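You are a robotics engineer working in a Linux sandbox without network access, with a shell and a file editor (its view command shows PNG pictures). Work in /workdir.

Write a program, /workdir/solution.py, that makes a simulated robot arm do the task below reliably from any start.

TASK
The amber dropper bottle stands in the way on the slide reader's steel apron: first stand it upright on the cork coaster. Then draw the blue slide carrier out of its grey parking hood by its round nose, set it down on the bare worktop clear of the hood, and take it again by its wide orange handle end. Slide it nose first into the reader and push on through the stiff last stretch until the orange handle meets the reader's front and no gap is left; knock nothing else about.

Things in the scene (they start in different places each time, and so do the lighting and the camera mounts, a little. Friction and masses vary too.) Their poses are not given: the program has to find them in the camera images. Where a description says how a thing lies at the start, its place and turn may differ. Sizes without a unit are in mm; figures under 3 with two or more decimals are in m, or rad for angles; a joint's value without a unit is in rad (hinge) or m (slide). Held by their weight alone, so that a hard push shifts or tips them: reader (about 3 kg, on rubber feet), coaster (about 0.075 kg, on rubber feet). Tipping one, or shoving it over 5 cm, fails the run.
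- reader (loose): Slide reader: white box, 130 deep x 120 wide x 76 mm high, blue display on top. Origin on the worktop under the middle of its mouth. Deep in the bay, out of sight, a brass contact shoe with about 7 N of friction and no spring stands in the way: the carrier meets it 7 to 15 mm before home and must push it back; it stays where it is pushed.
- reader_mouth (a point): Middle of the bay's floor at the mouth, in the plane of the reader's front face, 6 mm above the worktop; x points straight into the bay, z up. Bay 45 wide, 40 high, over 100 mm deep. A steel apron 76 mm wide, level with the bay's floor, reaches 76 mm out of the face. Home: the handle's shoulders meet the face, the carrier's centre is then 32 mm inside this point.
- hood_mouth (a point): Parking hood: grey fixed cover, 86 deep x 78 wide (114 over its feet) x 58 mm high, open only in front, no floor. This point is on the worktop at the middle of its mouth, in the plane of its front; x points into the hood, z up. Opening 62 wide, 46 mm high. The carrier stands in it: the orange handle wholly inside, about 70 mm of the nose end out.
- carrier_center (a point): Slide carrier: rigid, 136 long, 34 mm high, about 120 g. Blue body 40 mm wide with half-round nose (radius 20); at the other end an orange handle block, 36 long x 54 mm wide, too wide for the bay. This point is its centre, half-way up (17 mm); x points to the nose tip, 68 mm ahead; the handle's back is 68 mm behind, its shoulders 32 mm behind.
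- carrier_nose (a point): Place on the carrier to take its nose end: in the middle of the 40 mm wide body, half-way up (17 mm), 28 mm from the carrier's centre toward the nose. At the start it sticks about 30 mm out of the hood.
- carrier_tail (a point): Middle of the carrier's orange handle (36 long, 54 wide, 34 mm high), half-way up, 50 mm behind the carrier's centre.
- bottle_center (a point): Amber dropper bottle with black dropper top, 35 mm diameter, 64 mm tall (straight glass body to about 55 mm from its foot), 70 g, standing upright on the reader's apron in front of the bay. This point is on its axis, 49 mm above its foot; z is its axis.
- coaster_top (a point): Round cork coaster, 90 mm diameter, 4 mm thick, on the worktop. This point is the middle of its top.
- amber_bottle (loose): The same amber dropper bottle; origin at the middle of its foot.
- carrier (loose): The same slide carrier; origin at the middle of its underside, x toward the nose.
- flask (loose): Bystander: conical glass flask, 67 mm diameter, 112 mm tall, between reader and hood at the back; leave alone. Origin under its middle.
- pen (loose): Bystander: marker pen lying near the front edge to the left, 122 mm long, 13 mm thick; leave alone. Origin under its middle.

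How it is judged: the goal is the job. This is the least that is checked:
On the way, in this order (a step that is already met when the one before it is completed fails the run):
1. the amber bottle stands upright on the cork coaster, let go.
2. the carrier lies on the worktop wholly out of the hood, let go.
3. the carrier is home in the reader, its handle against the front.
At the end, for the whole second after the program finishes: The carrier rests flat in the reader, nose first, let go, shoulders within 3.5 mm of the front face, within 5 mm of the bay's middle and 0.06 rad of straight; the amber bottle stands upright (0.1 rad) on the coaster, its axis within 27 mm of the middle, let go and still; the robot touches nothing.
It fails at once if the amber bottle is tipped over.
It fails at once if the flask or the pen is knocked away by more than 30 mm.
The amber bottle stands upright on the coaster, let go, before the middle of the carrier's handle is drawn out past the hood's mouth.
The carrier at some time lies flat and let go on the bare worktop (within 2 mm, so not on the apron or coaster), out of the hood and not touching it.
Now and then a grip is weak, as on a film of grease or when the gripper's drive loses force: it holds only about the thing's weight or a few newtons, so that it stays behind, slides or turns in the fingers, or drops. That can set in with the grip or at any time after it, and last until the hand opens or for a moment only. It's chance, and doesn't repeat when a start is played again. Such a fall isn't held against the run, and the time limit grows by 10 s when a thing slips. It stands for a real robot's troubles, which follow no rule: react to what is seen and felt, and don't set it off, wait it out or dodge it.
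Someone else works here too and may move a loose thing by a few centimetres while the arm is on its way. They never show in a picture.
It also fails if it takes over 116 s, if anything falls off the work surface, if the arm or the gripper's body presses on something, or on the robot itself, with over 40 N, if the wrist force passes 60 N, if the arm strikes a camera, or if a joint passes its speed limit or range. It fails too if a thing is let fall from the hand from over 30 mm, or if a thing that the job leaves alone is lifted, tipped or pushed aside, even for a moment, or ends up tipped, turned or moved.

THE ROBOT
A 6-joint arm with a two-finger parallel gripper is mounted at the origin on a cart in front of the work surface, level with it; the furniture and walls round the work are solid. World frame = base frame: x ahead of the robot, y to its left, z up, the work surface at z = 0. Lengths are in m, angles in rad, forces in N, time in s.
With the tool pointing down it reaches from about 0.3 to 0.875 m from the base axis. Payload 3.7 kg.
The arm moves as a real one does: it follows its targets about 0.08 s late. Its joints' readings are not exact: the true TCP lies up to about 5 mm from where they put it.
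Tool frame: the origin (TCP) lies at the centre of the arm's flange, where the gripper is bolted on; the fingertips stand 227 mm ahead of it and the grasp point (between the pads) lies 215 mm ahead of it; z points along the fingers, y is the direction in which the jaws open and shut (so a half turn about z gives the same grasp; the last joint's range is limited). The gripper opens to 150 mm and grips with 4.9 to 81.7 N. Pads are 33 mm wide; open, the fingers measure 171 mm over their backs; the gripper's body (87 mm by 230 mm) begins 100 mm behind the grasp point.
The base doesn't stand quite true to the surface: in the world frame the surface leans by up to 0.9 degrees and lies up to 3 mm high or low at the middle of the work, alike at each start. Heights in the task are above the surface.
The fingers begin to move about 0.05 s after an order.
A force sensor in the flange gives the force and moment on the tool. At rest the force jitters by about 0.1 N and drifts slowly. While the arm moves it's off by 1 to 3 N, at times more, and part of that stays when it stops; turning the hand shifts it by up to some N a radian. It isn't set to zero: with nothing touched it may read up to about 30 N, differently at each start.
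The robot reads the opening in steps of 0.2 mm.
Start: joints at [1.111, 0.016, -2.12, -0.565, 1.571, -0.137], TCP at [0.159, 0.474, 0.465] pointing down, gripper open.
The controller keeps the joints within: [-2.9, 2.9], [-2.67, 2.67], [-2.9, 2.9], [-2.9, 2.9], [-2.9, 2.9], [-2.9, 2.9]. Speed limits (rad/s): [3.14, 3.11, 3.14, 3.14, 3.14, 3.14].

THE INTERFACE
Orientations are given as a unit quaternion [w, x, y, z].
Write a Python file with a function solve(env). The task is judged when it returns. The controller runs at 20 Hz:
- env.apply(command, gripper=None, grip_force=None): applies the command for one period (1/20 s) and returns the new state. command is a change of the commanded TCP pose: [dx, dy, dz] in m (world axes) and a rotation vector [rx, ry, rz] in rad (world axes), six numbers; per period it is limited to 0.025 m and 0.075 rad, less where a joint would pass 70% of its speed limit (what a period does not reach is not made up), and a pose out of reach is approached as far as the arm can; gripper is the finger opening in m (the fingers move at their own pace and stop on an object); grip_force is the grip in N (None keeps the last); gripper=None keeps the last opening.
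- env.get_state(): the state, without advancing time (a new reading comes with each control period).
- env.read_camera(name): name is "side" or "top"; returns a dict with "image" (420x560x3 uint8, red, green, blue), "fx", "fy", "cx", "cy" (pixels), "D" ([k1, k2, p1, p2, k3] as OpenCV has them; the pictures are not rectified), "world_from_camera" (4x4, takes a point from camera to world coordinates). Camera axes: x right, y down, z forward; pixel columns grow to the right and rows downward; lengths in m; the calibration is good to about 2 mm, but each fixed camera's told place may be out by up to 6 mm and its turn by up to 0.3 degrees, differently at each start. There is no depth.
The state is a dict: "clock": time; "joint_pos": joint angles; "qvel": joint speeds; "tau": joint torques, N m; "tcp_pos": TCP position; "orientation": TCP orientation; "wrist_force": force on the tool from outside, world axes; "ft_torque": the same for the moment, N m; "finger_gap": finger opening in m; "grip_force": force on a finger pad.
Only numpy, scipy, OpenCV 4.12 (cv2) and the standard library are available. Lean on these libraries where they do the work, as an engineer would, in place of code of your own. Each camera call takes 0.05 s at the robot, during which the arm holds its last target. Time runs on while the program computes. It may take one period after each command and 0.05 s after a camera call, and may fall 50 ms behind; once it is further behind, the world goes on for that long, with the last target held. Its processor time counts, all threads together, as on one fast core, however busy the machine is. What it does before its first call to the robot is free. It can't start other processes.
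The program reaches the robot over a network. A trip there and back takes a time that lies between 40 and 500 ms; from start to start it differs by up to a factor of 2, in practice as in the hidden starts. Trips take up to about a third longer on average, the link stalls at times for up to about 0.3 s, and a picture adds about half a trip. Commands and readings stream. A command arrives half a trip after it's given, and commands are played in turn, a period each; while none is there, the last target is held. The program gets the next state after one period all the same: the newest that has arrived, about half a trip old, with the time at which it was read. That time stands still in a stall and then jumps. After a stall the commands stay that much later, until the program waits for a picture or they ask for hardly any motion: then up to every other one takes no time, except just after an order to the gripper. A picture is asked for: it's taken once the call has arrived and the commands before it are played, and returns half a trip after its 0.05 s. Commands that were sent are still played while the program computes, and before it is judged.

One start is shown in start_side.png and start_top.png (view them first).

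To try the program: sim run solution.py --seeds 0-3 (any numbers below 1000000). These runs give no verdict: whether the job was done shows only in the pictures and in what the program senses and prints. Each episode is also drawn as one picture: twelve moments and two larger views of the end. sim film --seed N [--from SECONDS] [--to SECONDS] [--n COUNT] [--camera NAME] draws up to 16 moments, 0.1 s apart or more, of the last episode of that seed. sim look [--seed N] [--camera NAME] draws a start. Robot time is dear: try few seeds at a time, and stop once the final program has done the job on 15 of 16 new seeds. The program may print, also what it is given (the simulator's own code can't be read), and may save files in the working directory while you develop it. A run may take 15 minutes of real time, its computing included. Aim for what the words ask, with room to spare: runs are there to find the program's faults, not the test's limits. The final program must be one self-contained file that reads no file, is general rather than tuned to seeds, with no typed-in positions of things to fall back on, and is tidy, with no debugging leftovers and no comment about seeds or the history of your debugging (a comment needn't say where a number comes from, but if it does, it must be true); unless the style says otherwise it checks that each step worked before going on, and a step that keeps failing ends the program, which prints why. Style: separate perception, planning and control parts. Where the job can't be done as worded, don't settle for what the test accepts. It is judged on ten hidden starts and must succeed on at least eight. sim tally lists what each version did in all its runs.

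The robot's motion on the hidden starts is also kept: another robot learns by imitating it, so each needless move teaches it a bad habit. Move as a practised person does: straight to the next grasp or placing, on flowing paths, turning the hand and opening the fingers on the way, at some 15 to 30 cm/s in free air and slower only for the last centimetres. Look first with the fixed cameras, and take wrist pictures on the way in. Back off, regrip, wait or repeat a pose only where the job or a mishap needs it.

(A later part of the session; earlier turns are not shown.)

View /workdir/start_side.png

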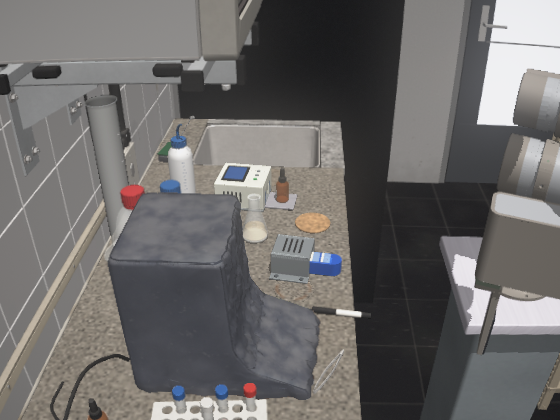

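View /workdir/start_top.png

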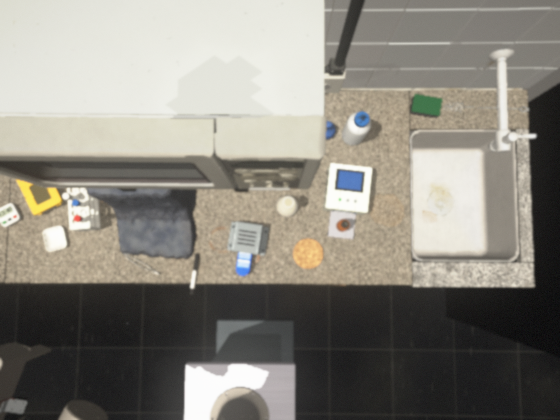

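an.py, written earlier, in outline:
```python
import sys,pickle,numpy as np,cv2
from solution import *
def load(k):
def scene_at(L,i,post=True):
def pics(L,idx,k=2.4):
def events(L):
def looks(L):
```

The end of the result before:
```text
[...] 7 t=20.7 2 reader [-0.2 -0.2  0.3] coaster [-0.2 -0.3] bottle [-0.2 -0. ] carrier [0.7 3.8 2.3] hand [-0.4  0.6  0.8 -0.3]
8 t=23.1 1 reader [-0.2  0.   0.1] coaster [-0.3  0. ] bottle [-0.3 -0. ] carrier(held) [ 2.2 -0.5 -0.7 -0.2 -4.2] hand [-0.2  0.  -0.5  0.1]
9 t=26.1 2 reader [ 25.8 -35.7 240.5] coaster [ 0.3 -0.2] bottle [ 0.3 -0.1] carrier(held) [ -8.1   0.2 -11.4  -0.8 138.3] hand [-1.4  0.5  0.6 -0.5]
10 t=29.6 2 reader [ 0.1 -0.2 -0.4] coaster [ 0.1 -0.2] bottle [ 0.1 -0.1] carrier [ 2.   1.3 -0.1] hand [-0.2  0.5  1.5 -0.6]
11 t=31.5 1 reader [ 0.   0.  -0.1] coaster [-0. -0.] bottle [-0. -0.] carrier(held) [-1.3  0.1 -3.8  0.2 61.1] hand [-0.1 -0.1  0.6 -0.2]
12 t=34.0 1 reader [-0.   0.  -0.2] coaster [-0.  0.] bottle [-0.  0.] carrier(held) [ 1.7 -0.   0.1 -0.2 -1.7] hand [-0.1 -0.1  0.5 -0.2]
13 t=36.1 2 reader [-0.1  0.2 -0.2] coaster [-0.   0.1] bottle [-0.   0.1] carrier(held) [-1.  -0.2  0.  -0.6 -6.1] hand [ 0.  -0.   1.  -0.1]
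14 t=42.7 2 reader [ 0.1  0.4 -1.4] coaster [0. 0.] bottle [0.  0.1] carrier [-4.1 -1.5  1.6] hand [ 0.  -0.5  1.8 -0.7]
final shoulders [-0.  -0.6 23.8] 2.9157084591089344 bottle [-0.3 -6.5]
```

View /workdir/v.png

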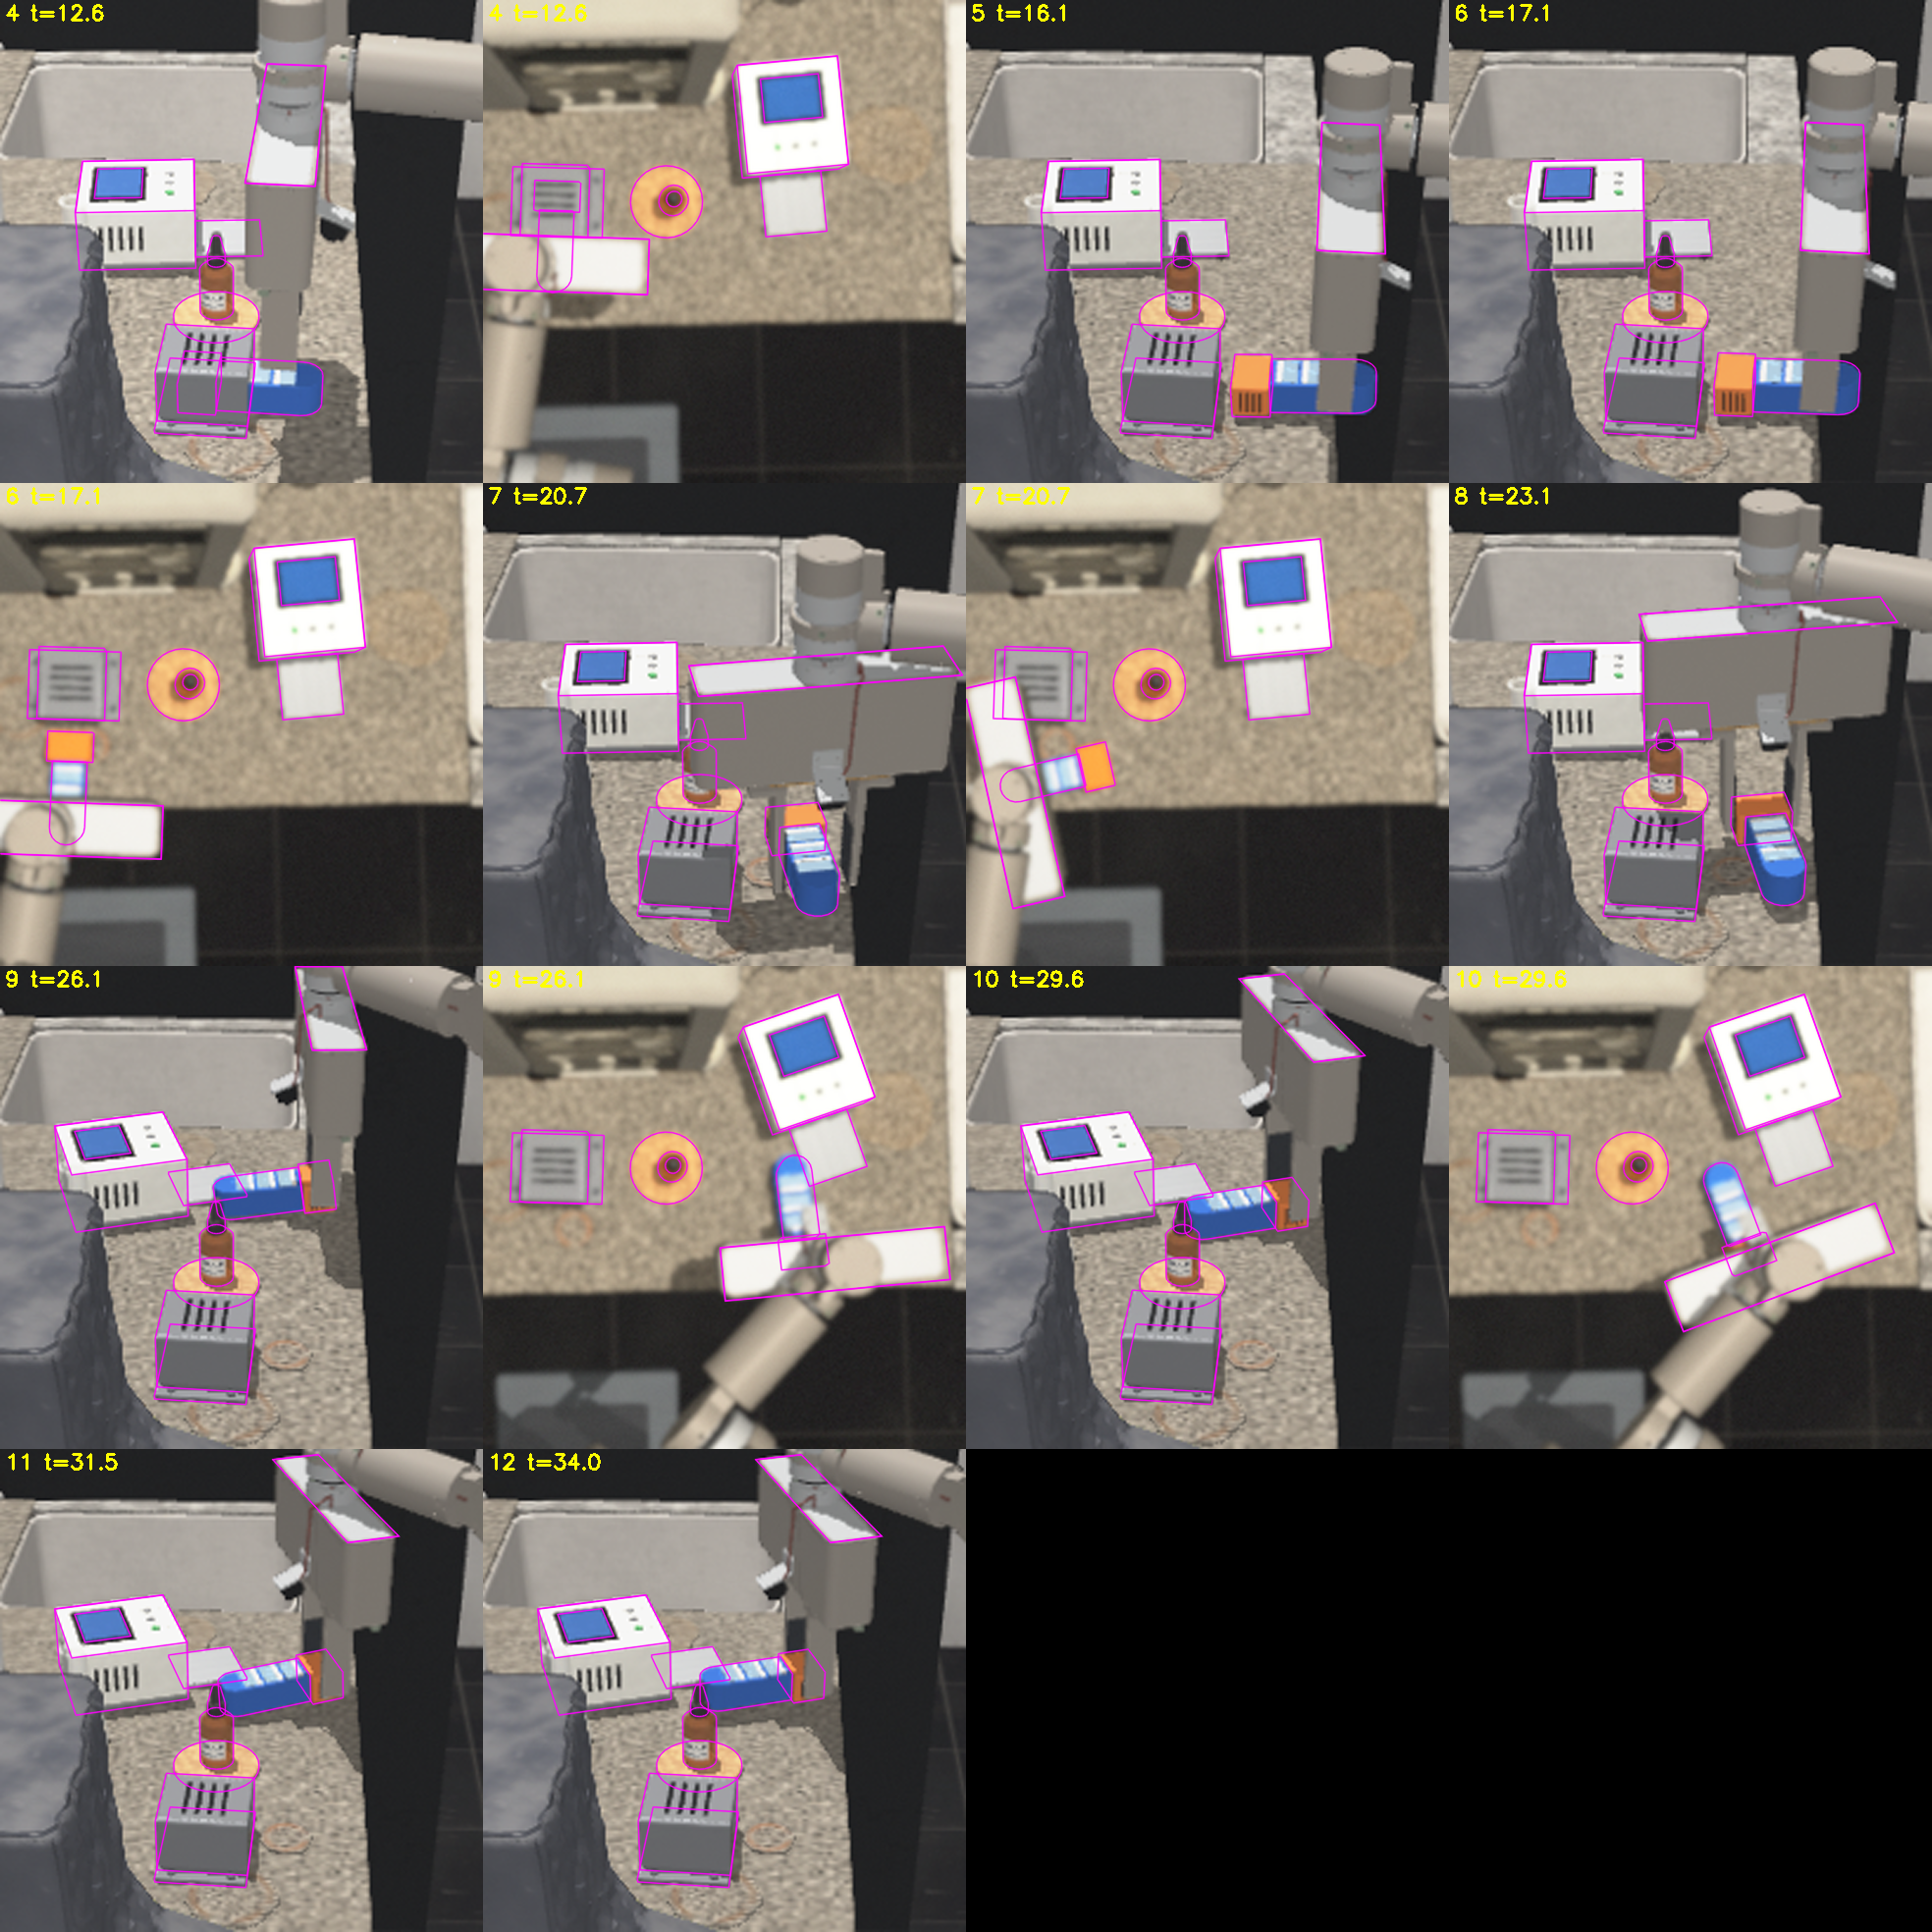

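```bash
cd /workdir; python3 an.py 42859320 7 8 9 10 11 | cut -c1-190 | tail -n +18;  python3 -c "
from an import *
L=load('45465195');steps(L,296,340,2)
print()
L=load('42859320');n=len(L['steps']);steps(L,n-75,n,2)
import glob
for f in glob.glob('data/r*.pkl'):
    L=load(f[6:14]);out=[]
    for n,t0,t1,i0,i1,p,r in L['ev']:
        if n=='follow' and i1-i0>14:
            F=np.array([s[3] for s in L['steps'][i0+7:i1]]);out.append(np.linalg.norm((F[4:]-F[:-4])[:,:2],axis=1).max())
    print(f,np.array(out))
"
```

View /workdir/v.png

```text
look       14.76-15.03 [234:234] [353.  -27.   31.1  23.5] Fmax [0. 0. 0.] gap 40.0 grip 21.9 
follow     15.03-17.44 [234:270] [ 416.5 -144.1   22.5 -133.6] Fmax [-2.8 -6.8 -2. ] gap 40.0 grip 21.9 
touch_down 17.44-17.94 [270:280] [ 416.5 -144.1   21.9 -133.6] Fmax [-2.7  2.  12.7] gap 40.0 grip 21.9 
release    17.94-18.14 [280:284] [ 416.5 -144.1   21.9 -133.6] Fmax [-3.7  2.9 20. ] gap 40.2 grip 0.6 
look       18.14-18.66 [284:284] [ 416.5 -144.1   21.9 -133.6] Fmax [0. 0. 0.] gap 40.2 grip 0.6 
follow     18.66-19.83 [284:303] [ 437.2 -227.5   21.  -133.6] Fmax [-1.   2.2  1.3] gap 75.9 grip 0.0 
take       19.83-20.28 [303:312] [ 437.2 -227.5   21.  -133.6] Fmax [-0.5  0.8  0.6] gap 54.0 grip 22.4 
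follow     20.28-20.63 [312:319] [ 437.2 -227.5   36.  -133.6] Fmax [-1.1  1.   2.4] gap 54.0 grip 22.0 
look       20.63-20.90 [319:319] [ 437.2 -227.5   36.  -133.6] Fmax [0. 0. 0.] gap 54.0 grip 22.0 
follow     20.90-22.48 [319:342] [ 420.6 -292.6   38.  -253.4] Fmax [-1.5 -3.6  1.7] gap 54.9 grip 0.3 
look       22.48-22.99 [342:342] [ 420.6 -292.6   38.  -253.4] Fmax [0. 0. 0.] gap 54.9 grip 0.3 
follow     22.99-25.47 [342:372] [ 424.  -308.4   24.9 -201.1] Fmax [-2.8 -4.6 42.1] gap 54.0 grip 22.2 
look       25.47-25.98 [372:372] [ 424.  -308.4   24.9 -201.1] Fmax [0. 0. 0.] gap 54.0 grip 22.2 
follow     25.98-28.04 [372:401] [ 422.8 -303.5   22.1 -174.9] Fmax [-3.8  5.2 42.9] gap 54.0 grip 22.1 
look       28.04-28.56 [401:401] [ 422.8 -303.5   22.1 -174.9] Fmax [0. 0. 0.] gap 54.0 grip 22.1 
follow     28.56-30.67 [401:428] [ 423.1 -299.9   22.8 -174.9] Fmax [-3.4  4.5 38.8] gap 54.0 grip 22.1 
1 t=4.9 2 reader [-4.9 -0.  -1.1] coaster [-23.7 -10.8] bottle [-4.8  0. ] carrier [-4.5 -0.1 -0.7] hand [ 0.6  0.   0.9 -1. ]
2 t=7.3 1 reader [-0.5 -0.1 -0.3] coaster [-0.5 -0.2] bottle(held) [-0.8  0.  -0.3  0.  -3.1] carrier [-0.5 -0.2 -0.8] hand [ 0.4  0.1 -0.5 -0.5]
3 t=8.7 1 reader [-0.5  0.3 -0.1] coaster [-0.5  0.3] bottle(held) [-0.2 -0.1  1.4  0.  -0.2] carrier [-0.5  0.3 -0.6] hand [ 0.6 -0.1  0.7 -0.6]
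4 t=11.8 2 reader [-0.3  0.1  0.9] coaster [-0.4  0.3] bottle [ 0.1 -0.6] carrier [-0.4  0.1  0.2] hand [ 0.5  0.3  1.7 -1.1]
5 t=15.0 1 reader [-0.2  0.   0.3] coaster [-0.2  0. ] bottle [-0.2 -0. ] carrier(held) [ 0.2 -0.1 -0.8 -0.3 -7.6] hand [ 0.6 -0.1  0.  -1.1]
6 t=18.7 2 reader [-0.2  0.1  0.2] coaster [-0.2  0. ] bottle [-0.1 -0.1] carrier [ 0.5  1.  -0.5] hand [-0.1 -0.   0.8 -0.2]
7 t=20.9 1 reader [-0.1 -0.   0.1] coaster [-0.1 -0.1] bottle [-0.1 -0.1] carrier(held) [ 0.5 -0.2 -1.  -1.4 -5.9] hand [-0.2  0.  -0.5  0. ]
8 t=23.0 2 reader [ 0.4 -0.7  0.4] coaster [ 0.3 -0.6] bottle [ 0.3 -0.5] carrier(held) [ -6.1   0.4 -12.3   1.1 184.3] hand [-0.6  0.6  1.5  1. ]
9 t=26.0 2 reader [-0.7  0.2 -0.7] coaster [-0.6  0.3] bottle [-0.5  0.2] carrier(held) [  12.4   -1.    16.3   -0.8 -206. ] hand [ 0.5 -0.2  6.6  0.1]
10 t=28.6 2 reader [-0.6  0.1 -0.5] coaster [-0.5  0.2] bottle [-0.5  0.1] carrier(held) [  -6.3   -1.2   13.3   -3.9 -204.4] hand [ 0.1 -0.2  5.7  0.2]
final shoulders [-151.1   22.5   21. ] 1383.8753186994488 bottle [ 0.5 -1.1]
296 22.41 [ 435.5  -81.    21.1 -135.9] [0.  0.  0.1] [-1.2  0.4  1. ] [ 4.7 16.2 -5.3] 34.0 54.0 22.0
298 22.51 [ 435.5  -81.    26.6 -135.9] [ 0.   0.  -5.4] [-1.2  0.3  0.9] [ 5.7 14.7 -4.7] 34.0 54.0 22.0
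300 22.61 [ 435.5  -81.    33.5 -135.9] [  0.1   0.  -12.3] [-1.   0.3  1.1] [ 6.8 14.6 -5.8] 34.0 54.0 22.0
302 22.71 [ 435.5  -81.    35.6 -135.9] [ -0.1   0.1 -14.4] [-0.1  0.1 -0. ] [-1.9 -7.7 -7.3] 34.0 54.0 22.0
304 23.54 [ 434.9  -82.3   35.6 -136.5] [0.8 1.1 0.6] [-0.3  0.4  0.7] [ 0.1 -0.4 -8.1] 34.0 54.0 9.7
306 23.64 [ 431.8  -89.5   35.7 -139.7] [4.  8.3 0.5] [-0.3  0.2  0.6] [ 0.8 -1.3 -8.3] 34.0 54.0 9.7
308 23.74 [ 425.5 -104.2   35.9 -146.3] [10.2 23.   0.3] [-0.3  0.5  0.3] [  2.   -1.1 -10.7] 34.0 54.0 9.7
310 23.84 [ 418.1 -122.5   36.1 -154.7] [17.2 40.  -0. ] [0.4 0.4 0.6] [ 9.6 -0.1 -4.5] 34.0 54.0 9.7
312 23.94 [ 411.  -141.2   36.4 -163.8] [21.2 52.5 -0.5] [ 0.8  1.9 -0.1] [18.  -2.1 -7. ] 34.0 54.0 9.7
314 24.04 [ 404.5 -160.1   36.7 -173.6] [21.4 57.6 -0.9] [ 0.6  1.3 -0.1] [10.8 -0.4 -4.8] 34.0 54.0 9.7
316 24.14 [ 398.7 -179.2   36.9 -184. ] [19.3 58.7 -1.4] [-1.   1.2  0.8] [ 6.6  2.3 -5.7] 34.0 54.0 9.7
318 24.24 [ 394.  -198.6   37.2 -195.4] [16.7 59.2 -1.6] [ 0.5 -0.3  0.8] [ 2.8  4.7 -6.1] 34.0 54.0 9.7
320 24.34 [ 390.5 -218.    37.5 -207.9] [13.5 59.6 -1.4] [ 0.8 -1.8  0.4] [ 2.9  3.5 -6.5] 34.0 54.0 9.7
322 24.44 [ 388.7 -236.6   37.8 -221.1] [ 9.1 59.4 -1.5] [ 0.4 -0.1  0.4] [ 5.7  4.6 -4.8] 34.0 54.0 9.7
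324 24.54 [ 388.9 -253.6   38.1 -234.5] [ 3.9 57.1 -1.6] [ 0.9 -1.  -1.1] [ 2.8  4.  -4.4] 34.0 54.0 9.7
326 24.64 [ 391.2 -268.5   38.3 -248. ] [-2.1 52.7 -1.5] [ 0.5 -0.1 -0.6] [ 4.4  3.9 -3. ] 34.0 54.0 9.7
328 24.74 [ 395.7 -281.3   38.5 -261.5] [-8.6 46.8 -1.4] [ 1.2 -0.2 -1. ] [ 1.8  4.9 -2. ] 34.0 54.0 9.7
330 24.84 [ 402.3 -291.9   38.6 -275. ] [-15.1  40.1  -0.9] [ 0.1 -1.3 -0.2] [-2.2  5.9 -2.5] 34.0 54.0 22.1
332 24.94 [ 410.8 -300.4   38.6 -288.2] [-21.3  33.1   0. ] [ 0.6 -1.  -1. ] [-5.7  6.4 -4.2] 34.0 54.0 22.0
334 25.04 [ 419.  -306.    38.2 -299.1] [-25.2  25.7   0.8] [ 0.4 -1.9 -0.2] [-3.   7.9 -1.4] 34.0 54.0 22.0
336 25.14 [ 423.8 -308.6   35.9 -304.9] [-24.5  18.6   2.3] [-10.8  10.1   4.3] [343.8 290.3 140.1] 34.0 54.3 22.2
338 25.24 [ 424.9 -309.2   35.2 -306.2] [-19.1  12.7   1.6] [-8.8  7.3  5.6] [267.5 187.1  94.6] 34.0 54.3 22.1

353 24.57 [ 425.2 -300.1   61.6 -214.4] [-2.3  5.3  0.7] [-0.1 -3.4 -0.6] [-1.8  6.9 -2.5] 34.0 54.2 21.8
355 24.67 [ 426.2 -301.6   60.3 -206.4] [-1.5  4.4  4.2] [-0.8 -3.4  0.2] [-4.6  7.4  1.2] 34.0 54.2 21.8
357 24.77 [ 426.6 -302.4   57.  -202.5] [-0.6  2.9  7.2] [-0.4 -2.7  0.1] [-7.4  6.1  1.6] 34.0 54.2 21.8
359 24.87 [ 426.6 -302.9   51.1 -201.2] [ 0.2  1.9 11.6] [-0.3 -1.8 -0.3] [-10.5   4.6   6.8] 34.0 54.2 21.9
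361 24.97 [ 426.1 -304.    43.9 -201.1] [ 1.2  2.2 15.8] [-0.8 -2.3  0.6] [-5.8  3.8  2.5] 34.0 54.2 21.9
363 25.07 [ 425.3 -305.8   36.7 -201.1] [ 2.6  2.8 18.1] [-0.3 -2.6  0.3] [-7.8  3.1  3.5] 34.0 54.2 21.9
365 25.17 [ 424.6 -307.3   30.2 -201.1] [ 2.6  3.3 16.8] [ 0.2 -1.9  0.6] [-4.7  2.9  3. ] 34.0 54.2 21.9
367 25.27 [ 424.2 -308.2   26.3 -201.1] [ 1.5  2.8 12.3] [-0.2 -2.5 -1.1] [-7.5  6.1  4.2] 34.0 54.2 21.9
369 25.37 [ 424.1 -308.4   25.1 -201.1] [ 4.2 -1.1 10.6] [-1.3  2.1 37.7] [107.5  33.7  16.1] 34.0 53.8 22.1
371 25.47 [ 424.  -308.4   24.9 -201.1] [ 5.1 -3.1  8.1] [-1.7  3.  41.8] [149.3  55.2  13.8] 34.0 54.0 22.2
373 26.69 [ 424.  -308.4   26.3 -201.1] [ 5.  -3.5  4.9] [-3.5  4.7 42.9] [185.4 101.8  13.4] 34.0 54.0 22.2
375 26.79 [ 424.  -308.4   34.1 -201. ] [ 5.  -3.6 -2.9] [-3.6  4.6 42.7] [185.9 103.1  11.9] 34.0 54.0 22.2
377 26.89 [ 424.  -307.7   47.5 -199.3] [  4.5  -4.  -16.2] [ 3.4 -4.3 19.5] [-55.7 -92.5  -5.2] 34.0 54.0 22.0
379 26.99 [ 424.  -305.1   57.4 -193.1] [  0.3  -3.5 -24.7] [-0.8 -2.3 -1.5] [-4.1  9.9  4.1] 34.0 54.0 22.0
381 27.09 [ 424.  -301.3   60.  -184.1] [ -1.1  -5.8 -17.3] [ 0.7 -2.5 -0.8] [-7.1  3.9  3. ] 34.0 54.0 22.0
383 27.19 [ 423.9 -298.6   58.5 -177.6] [-0.6 -7.7 -3.5] [-0.3 -2.4 -0.7] [-9.8  6.3  4.7] 34.0 54.0 22.0
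385 27.29 [ 423.9 -297.7   54.4 -175.3] [ 0.7 -6.3  6.7] [ 0.4 -1.9  0.7] [-9.5  3.2  4.7] 34.0 54.0 22.0
387 27.39 [ 423.8 -298.    48.1 -174.9] [-0.  -2.1 11.6] [ 0.4 -1.5  0.5] [-3.2  5.6  4. ] 34.0 54.0 22.0
389 27.49 [ 423.6 -299.3   41.4 -174.9] [ 0.2  0.6 14.9] [ 0.6 -0.9  0.7] [-5.8  3.5  6.5] 34.0 54.0 22.0
391 27.59 [ 423.3 -301.    34.7 -174.9] [ 0.5  2.3 15.3] [ 0.4 -1.4  0.4] [-8.1  2.8  4.8] 34.0 54.0 22.0
393 27.69 [ 423.  -302.4   28.4 -174.9] [ 0.6  3.5 14.3] [ 0.6 -0.7 -0.5] [-7.2  2.1  5.4] 34.0 54.0 22.0
395 27.79 [ 422.9 -303.2   24.  -174.9] [ 0.4  3.  11.7] [ 0.1 -1.4 -0.5] [-10.5   3.1   5.1] 34.0 54.0 22.0
397 27.89 [ 422.9 -303.5   22.4 -174.9] [1.  1.1 8.2] [-3.8  5.2 34.3] [145.2  79.8  16.7] 34.0 53.8 22.0
399 27.99 [ 422.8 -303.5   22.1 -174.9] [ 4.1 -2.4  7.5] [-2.9  3.7 40.5] [141.3  70.2  16.4] 34.0 54.0 22.1
401 29.37 [ 422.8 -303.5   22.4 -174.9] [ 4.6 -3.4  5.7] [-2.9  4.4 38.5] [132.4  79.8  12.3] 34.0 54.0 22.2
403 29.47 [ 422.8 -303.5   26.4 -174.9] [ 4.6 -3.4  1.6] [-2.9  4.1 38.6] [135.   78.9  12.3] 34.0 54.0 22.2
405 29.57 [ 422.9 -303.1   38.  -174.9] [  4.6  -3.9 -10. ] [-0.7  2.3 32.8] [85.5 21.9 13. ] 34.0 54.0 22.1
407 29.67 [ 423.3 -300.4   51.3 -174.9] [  2.   -5.2 -23.1] [ 0.5 -2.   2.5] [-30.4 -18.5   3.8] 34.0 54.0 22.0
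409 29.77 [ 423.8 -296.3   56.3 -174.9] [ -1.8  -6.3 -22.3] [-0.4 -1.2 -1.3] [-5.8  4.8  5.5] 34.0 54.0 22.0
411 29.87 [ 424.1 -294.1   53.1 -174.9] [-1.9 -7.3 -5.9] [-0.8 -2.3  0.1] [-9.3  5.1  4.5] 34.0 54.0 22.0
413 29.97 [ 424.1 -294.3   47.4 -174.9] [ 0.3 -4.7  9.6] [ 0.5 -0.7  0.9] [-11.6   2.2   6.6] 34.0 54.0 22.0
415 30.07 [ 423.8 -295.6   41.6 -174.9] [ 0.6  0.2 13.9] [ 0.2 -0.3  0.5] [-2.6  4.1  5.8] 34.0 54.0 22.0
417 30.17 [ 423.6 -297.1   35.8 -174.9] [ 0.3  2.9 13.1] [ 0.6 -1.3  0.3] [-8.4  3.   5.7] 34.0 54.0 22.0
419 30.27 [ 423.3 -298.4   30.1 -174.9] [ 0.3  3.9 11.9] [ 0.9 -1.   0.1] [-9.2 -0.2  6.2] 34.0 54.0 22.0
421 30.37 [ 423.2 -299.4   25.5 -174.9] [ 0.1  3.4 10.6] [ 0.6 -1.  -0.5] [-9.6  3.8  4.9] 34.0 54.0 22.0
423 30.47 [ 423.1 -299.8   23.3 -174.9] [-0.4  2.3  7.3] [ 0.  -1.8  0.1] [-9.2  2.7  5.8] 34.0 54.0 22.0
425 30.57 [ 423.1 -299.8   22.9 -174.9] [1.2 0.1 4.9] [-0.6  2.2 23.9] [84.  27.5  7.7] 34.0 54.0 22.0
427 30.67 [ 423.1 -299.9   22.8 -174.9] [ 3.3 -2.3  4.8] [-2.1  4.2 33.1] [127.6  82.8   9.7] 34.0 54.0 22.1
data/r44352868.pkl [2.4 1.2 2.1 2.5 1.3 3.6 2.4 3.2 2.3]
data/r42859320.pkl [2.2 1.8 1.8 2.3 1.3 2.7 2.1 2.4 5.7 7.3 6.4]
data/r43096043.pkl [2.6 1.8 1.8 2.8 0.9 2.3 3.8 2.1 3.9 2.9 3.1 1.5 1.6 2.9 1.9 3.2 2.7 0.9 1.7 3.  1.3 2.3]
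data/r45482487.pkl [2.5 1.8 2.4 3.9 1.7 2.1 1.9 3.1 1.7]
data/r45465195.pkl [ 2.7  1.9  1.2  2.8  1.2  1.7  1.4 16.   6.7  1.5  2.7]
data/r45590384.pkl [2.3 0.9 1.8 1.7 1.  3.1 1.6 1.9 2.4]
data/r42992472.pkl [3.3 1.1 1.4 2.3 1.4 2.7 2.  2.6 2.1]
data/r43103144.pkl [3.  1.4 2.  1.5 1.4 3.1 2.3 3.3 1.9]
data/r45688052.pkl [2.3 1.7 2.1 3.2 1.5 2.6 1.8 2.4 2.2]
data/r44059678.pkl [2.8 1.4 2.8 2.5 1.1 2.5 1.7 2.4 3.  3.3 0.9 2.3 5.  1.1 3.1]
data/r43220407.pkl [3.1 1.5 1.7 3.6 1.4 2.9 2.9 1.7 2.4 1.6]
data/r43872963.pkl [3.2 1.9 2.  1.9 1.6 3.6 2.4 2.8 2.5]
data/r45600916.pkl [2.9 1.4 3.  3.7 0.8 3.3 2.3 3.2 1.8 2.6 1.7]
Traceback (most recent call last):
  File "/workdir/an.py", line 52, in <module>
    L=load(sys.argv[1]);events(L);looks(L);pics(L,[int(a) for a in sys.argv[2:]] or range(1,len(L['looks'])))
                                           ~~~~^^^^^^^^^^^^^^^^^^^^^^^^^^^^^^^^^^^^^^^^^^^^^^^^^^^^^^^^^^^^^^
  File "/workdir/an.py", line 23, in pics
    sc=scene_at(L,i);l=L['looks'][i]
  File "/workdir/an.py", line 15, in scene_at
    l=L['looks'][i];sc.state,sc.covariance=[a.copy() for a in l['pre']];sc.show(l['shots'],np.r_[l['hand'],0][:5],l['gap'])
      ~~~~~~~~~~^^^
IndexError: list index out of range
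```

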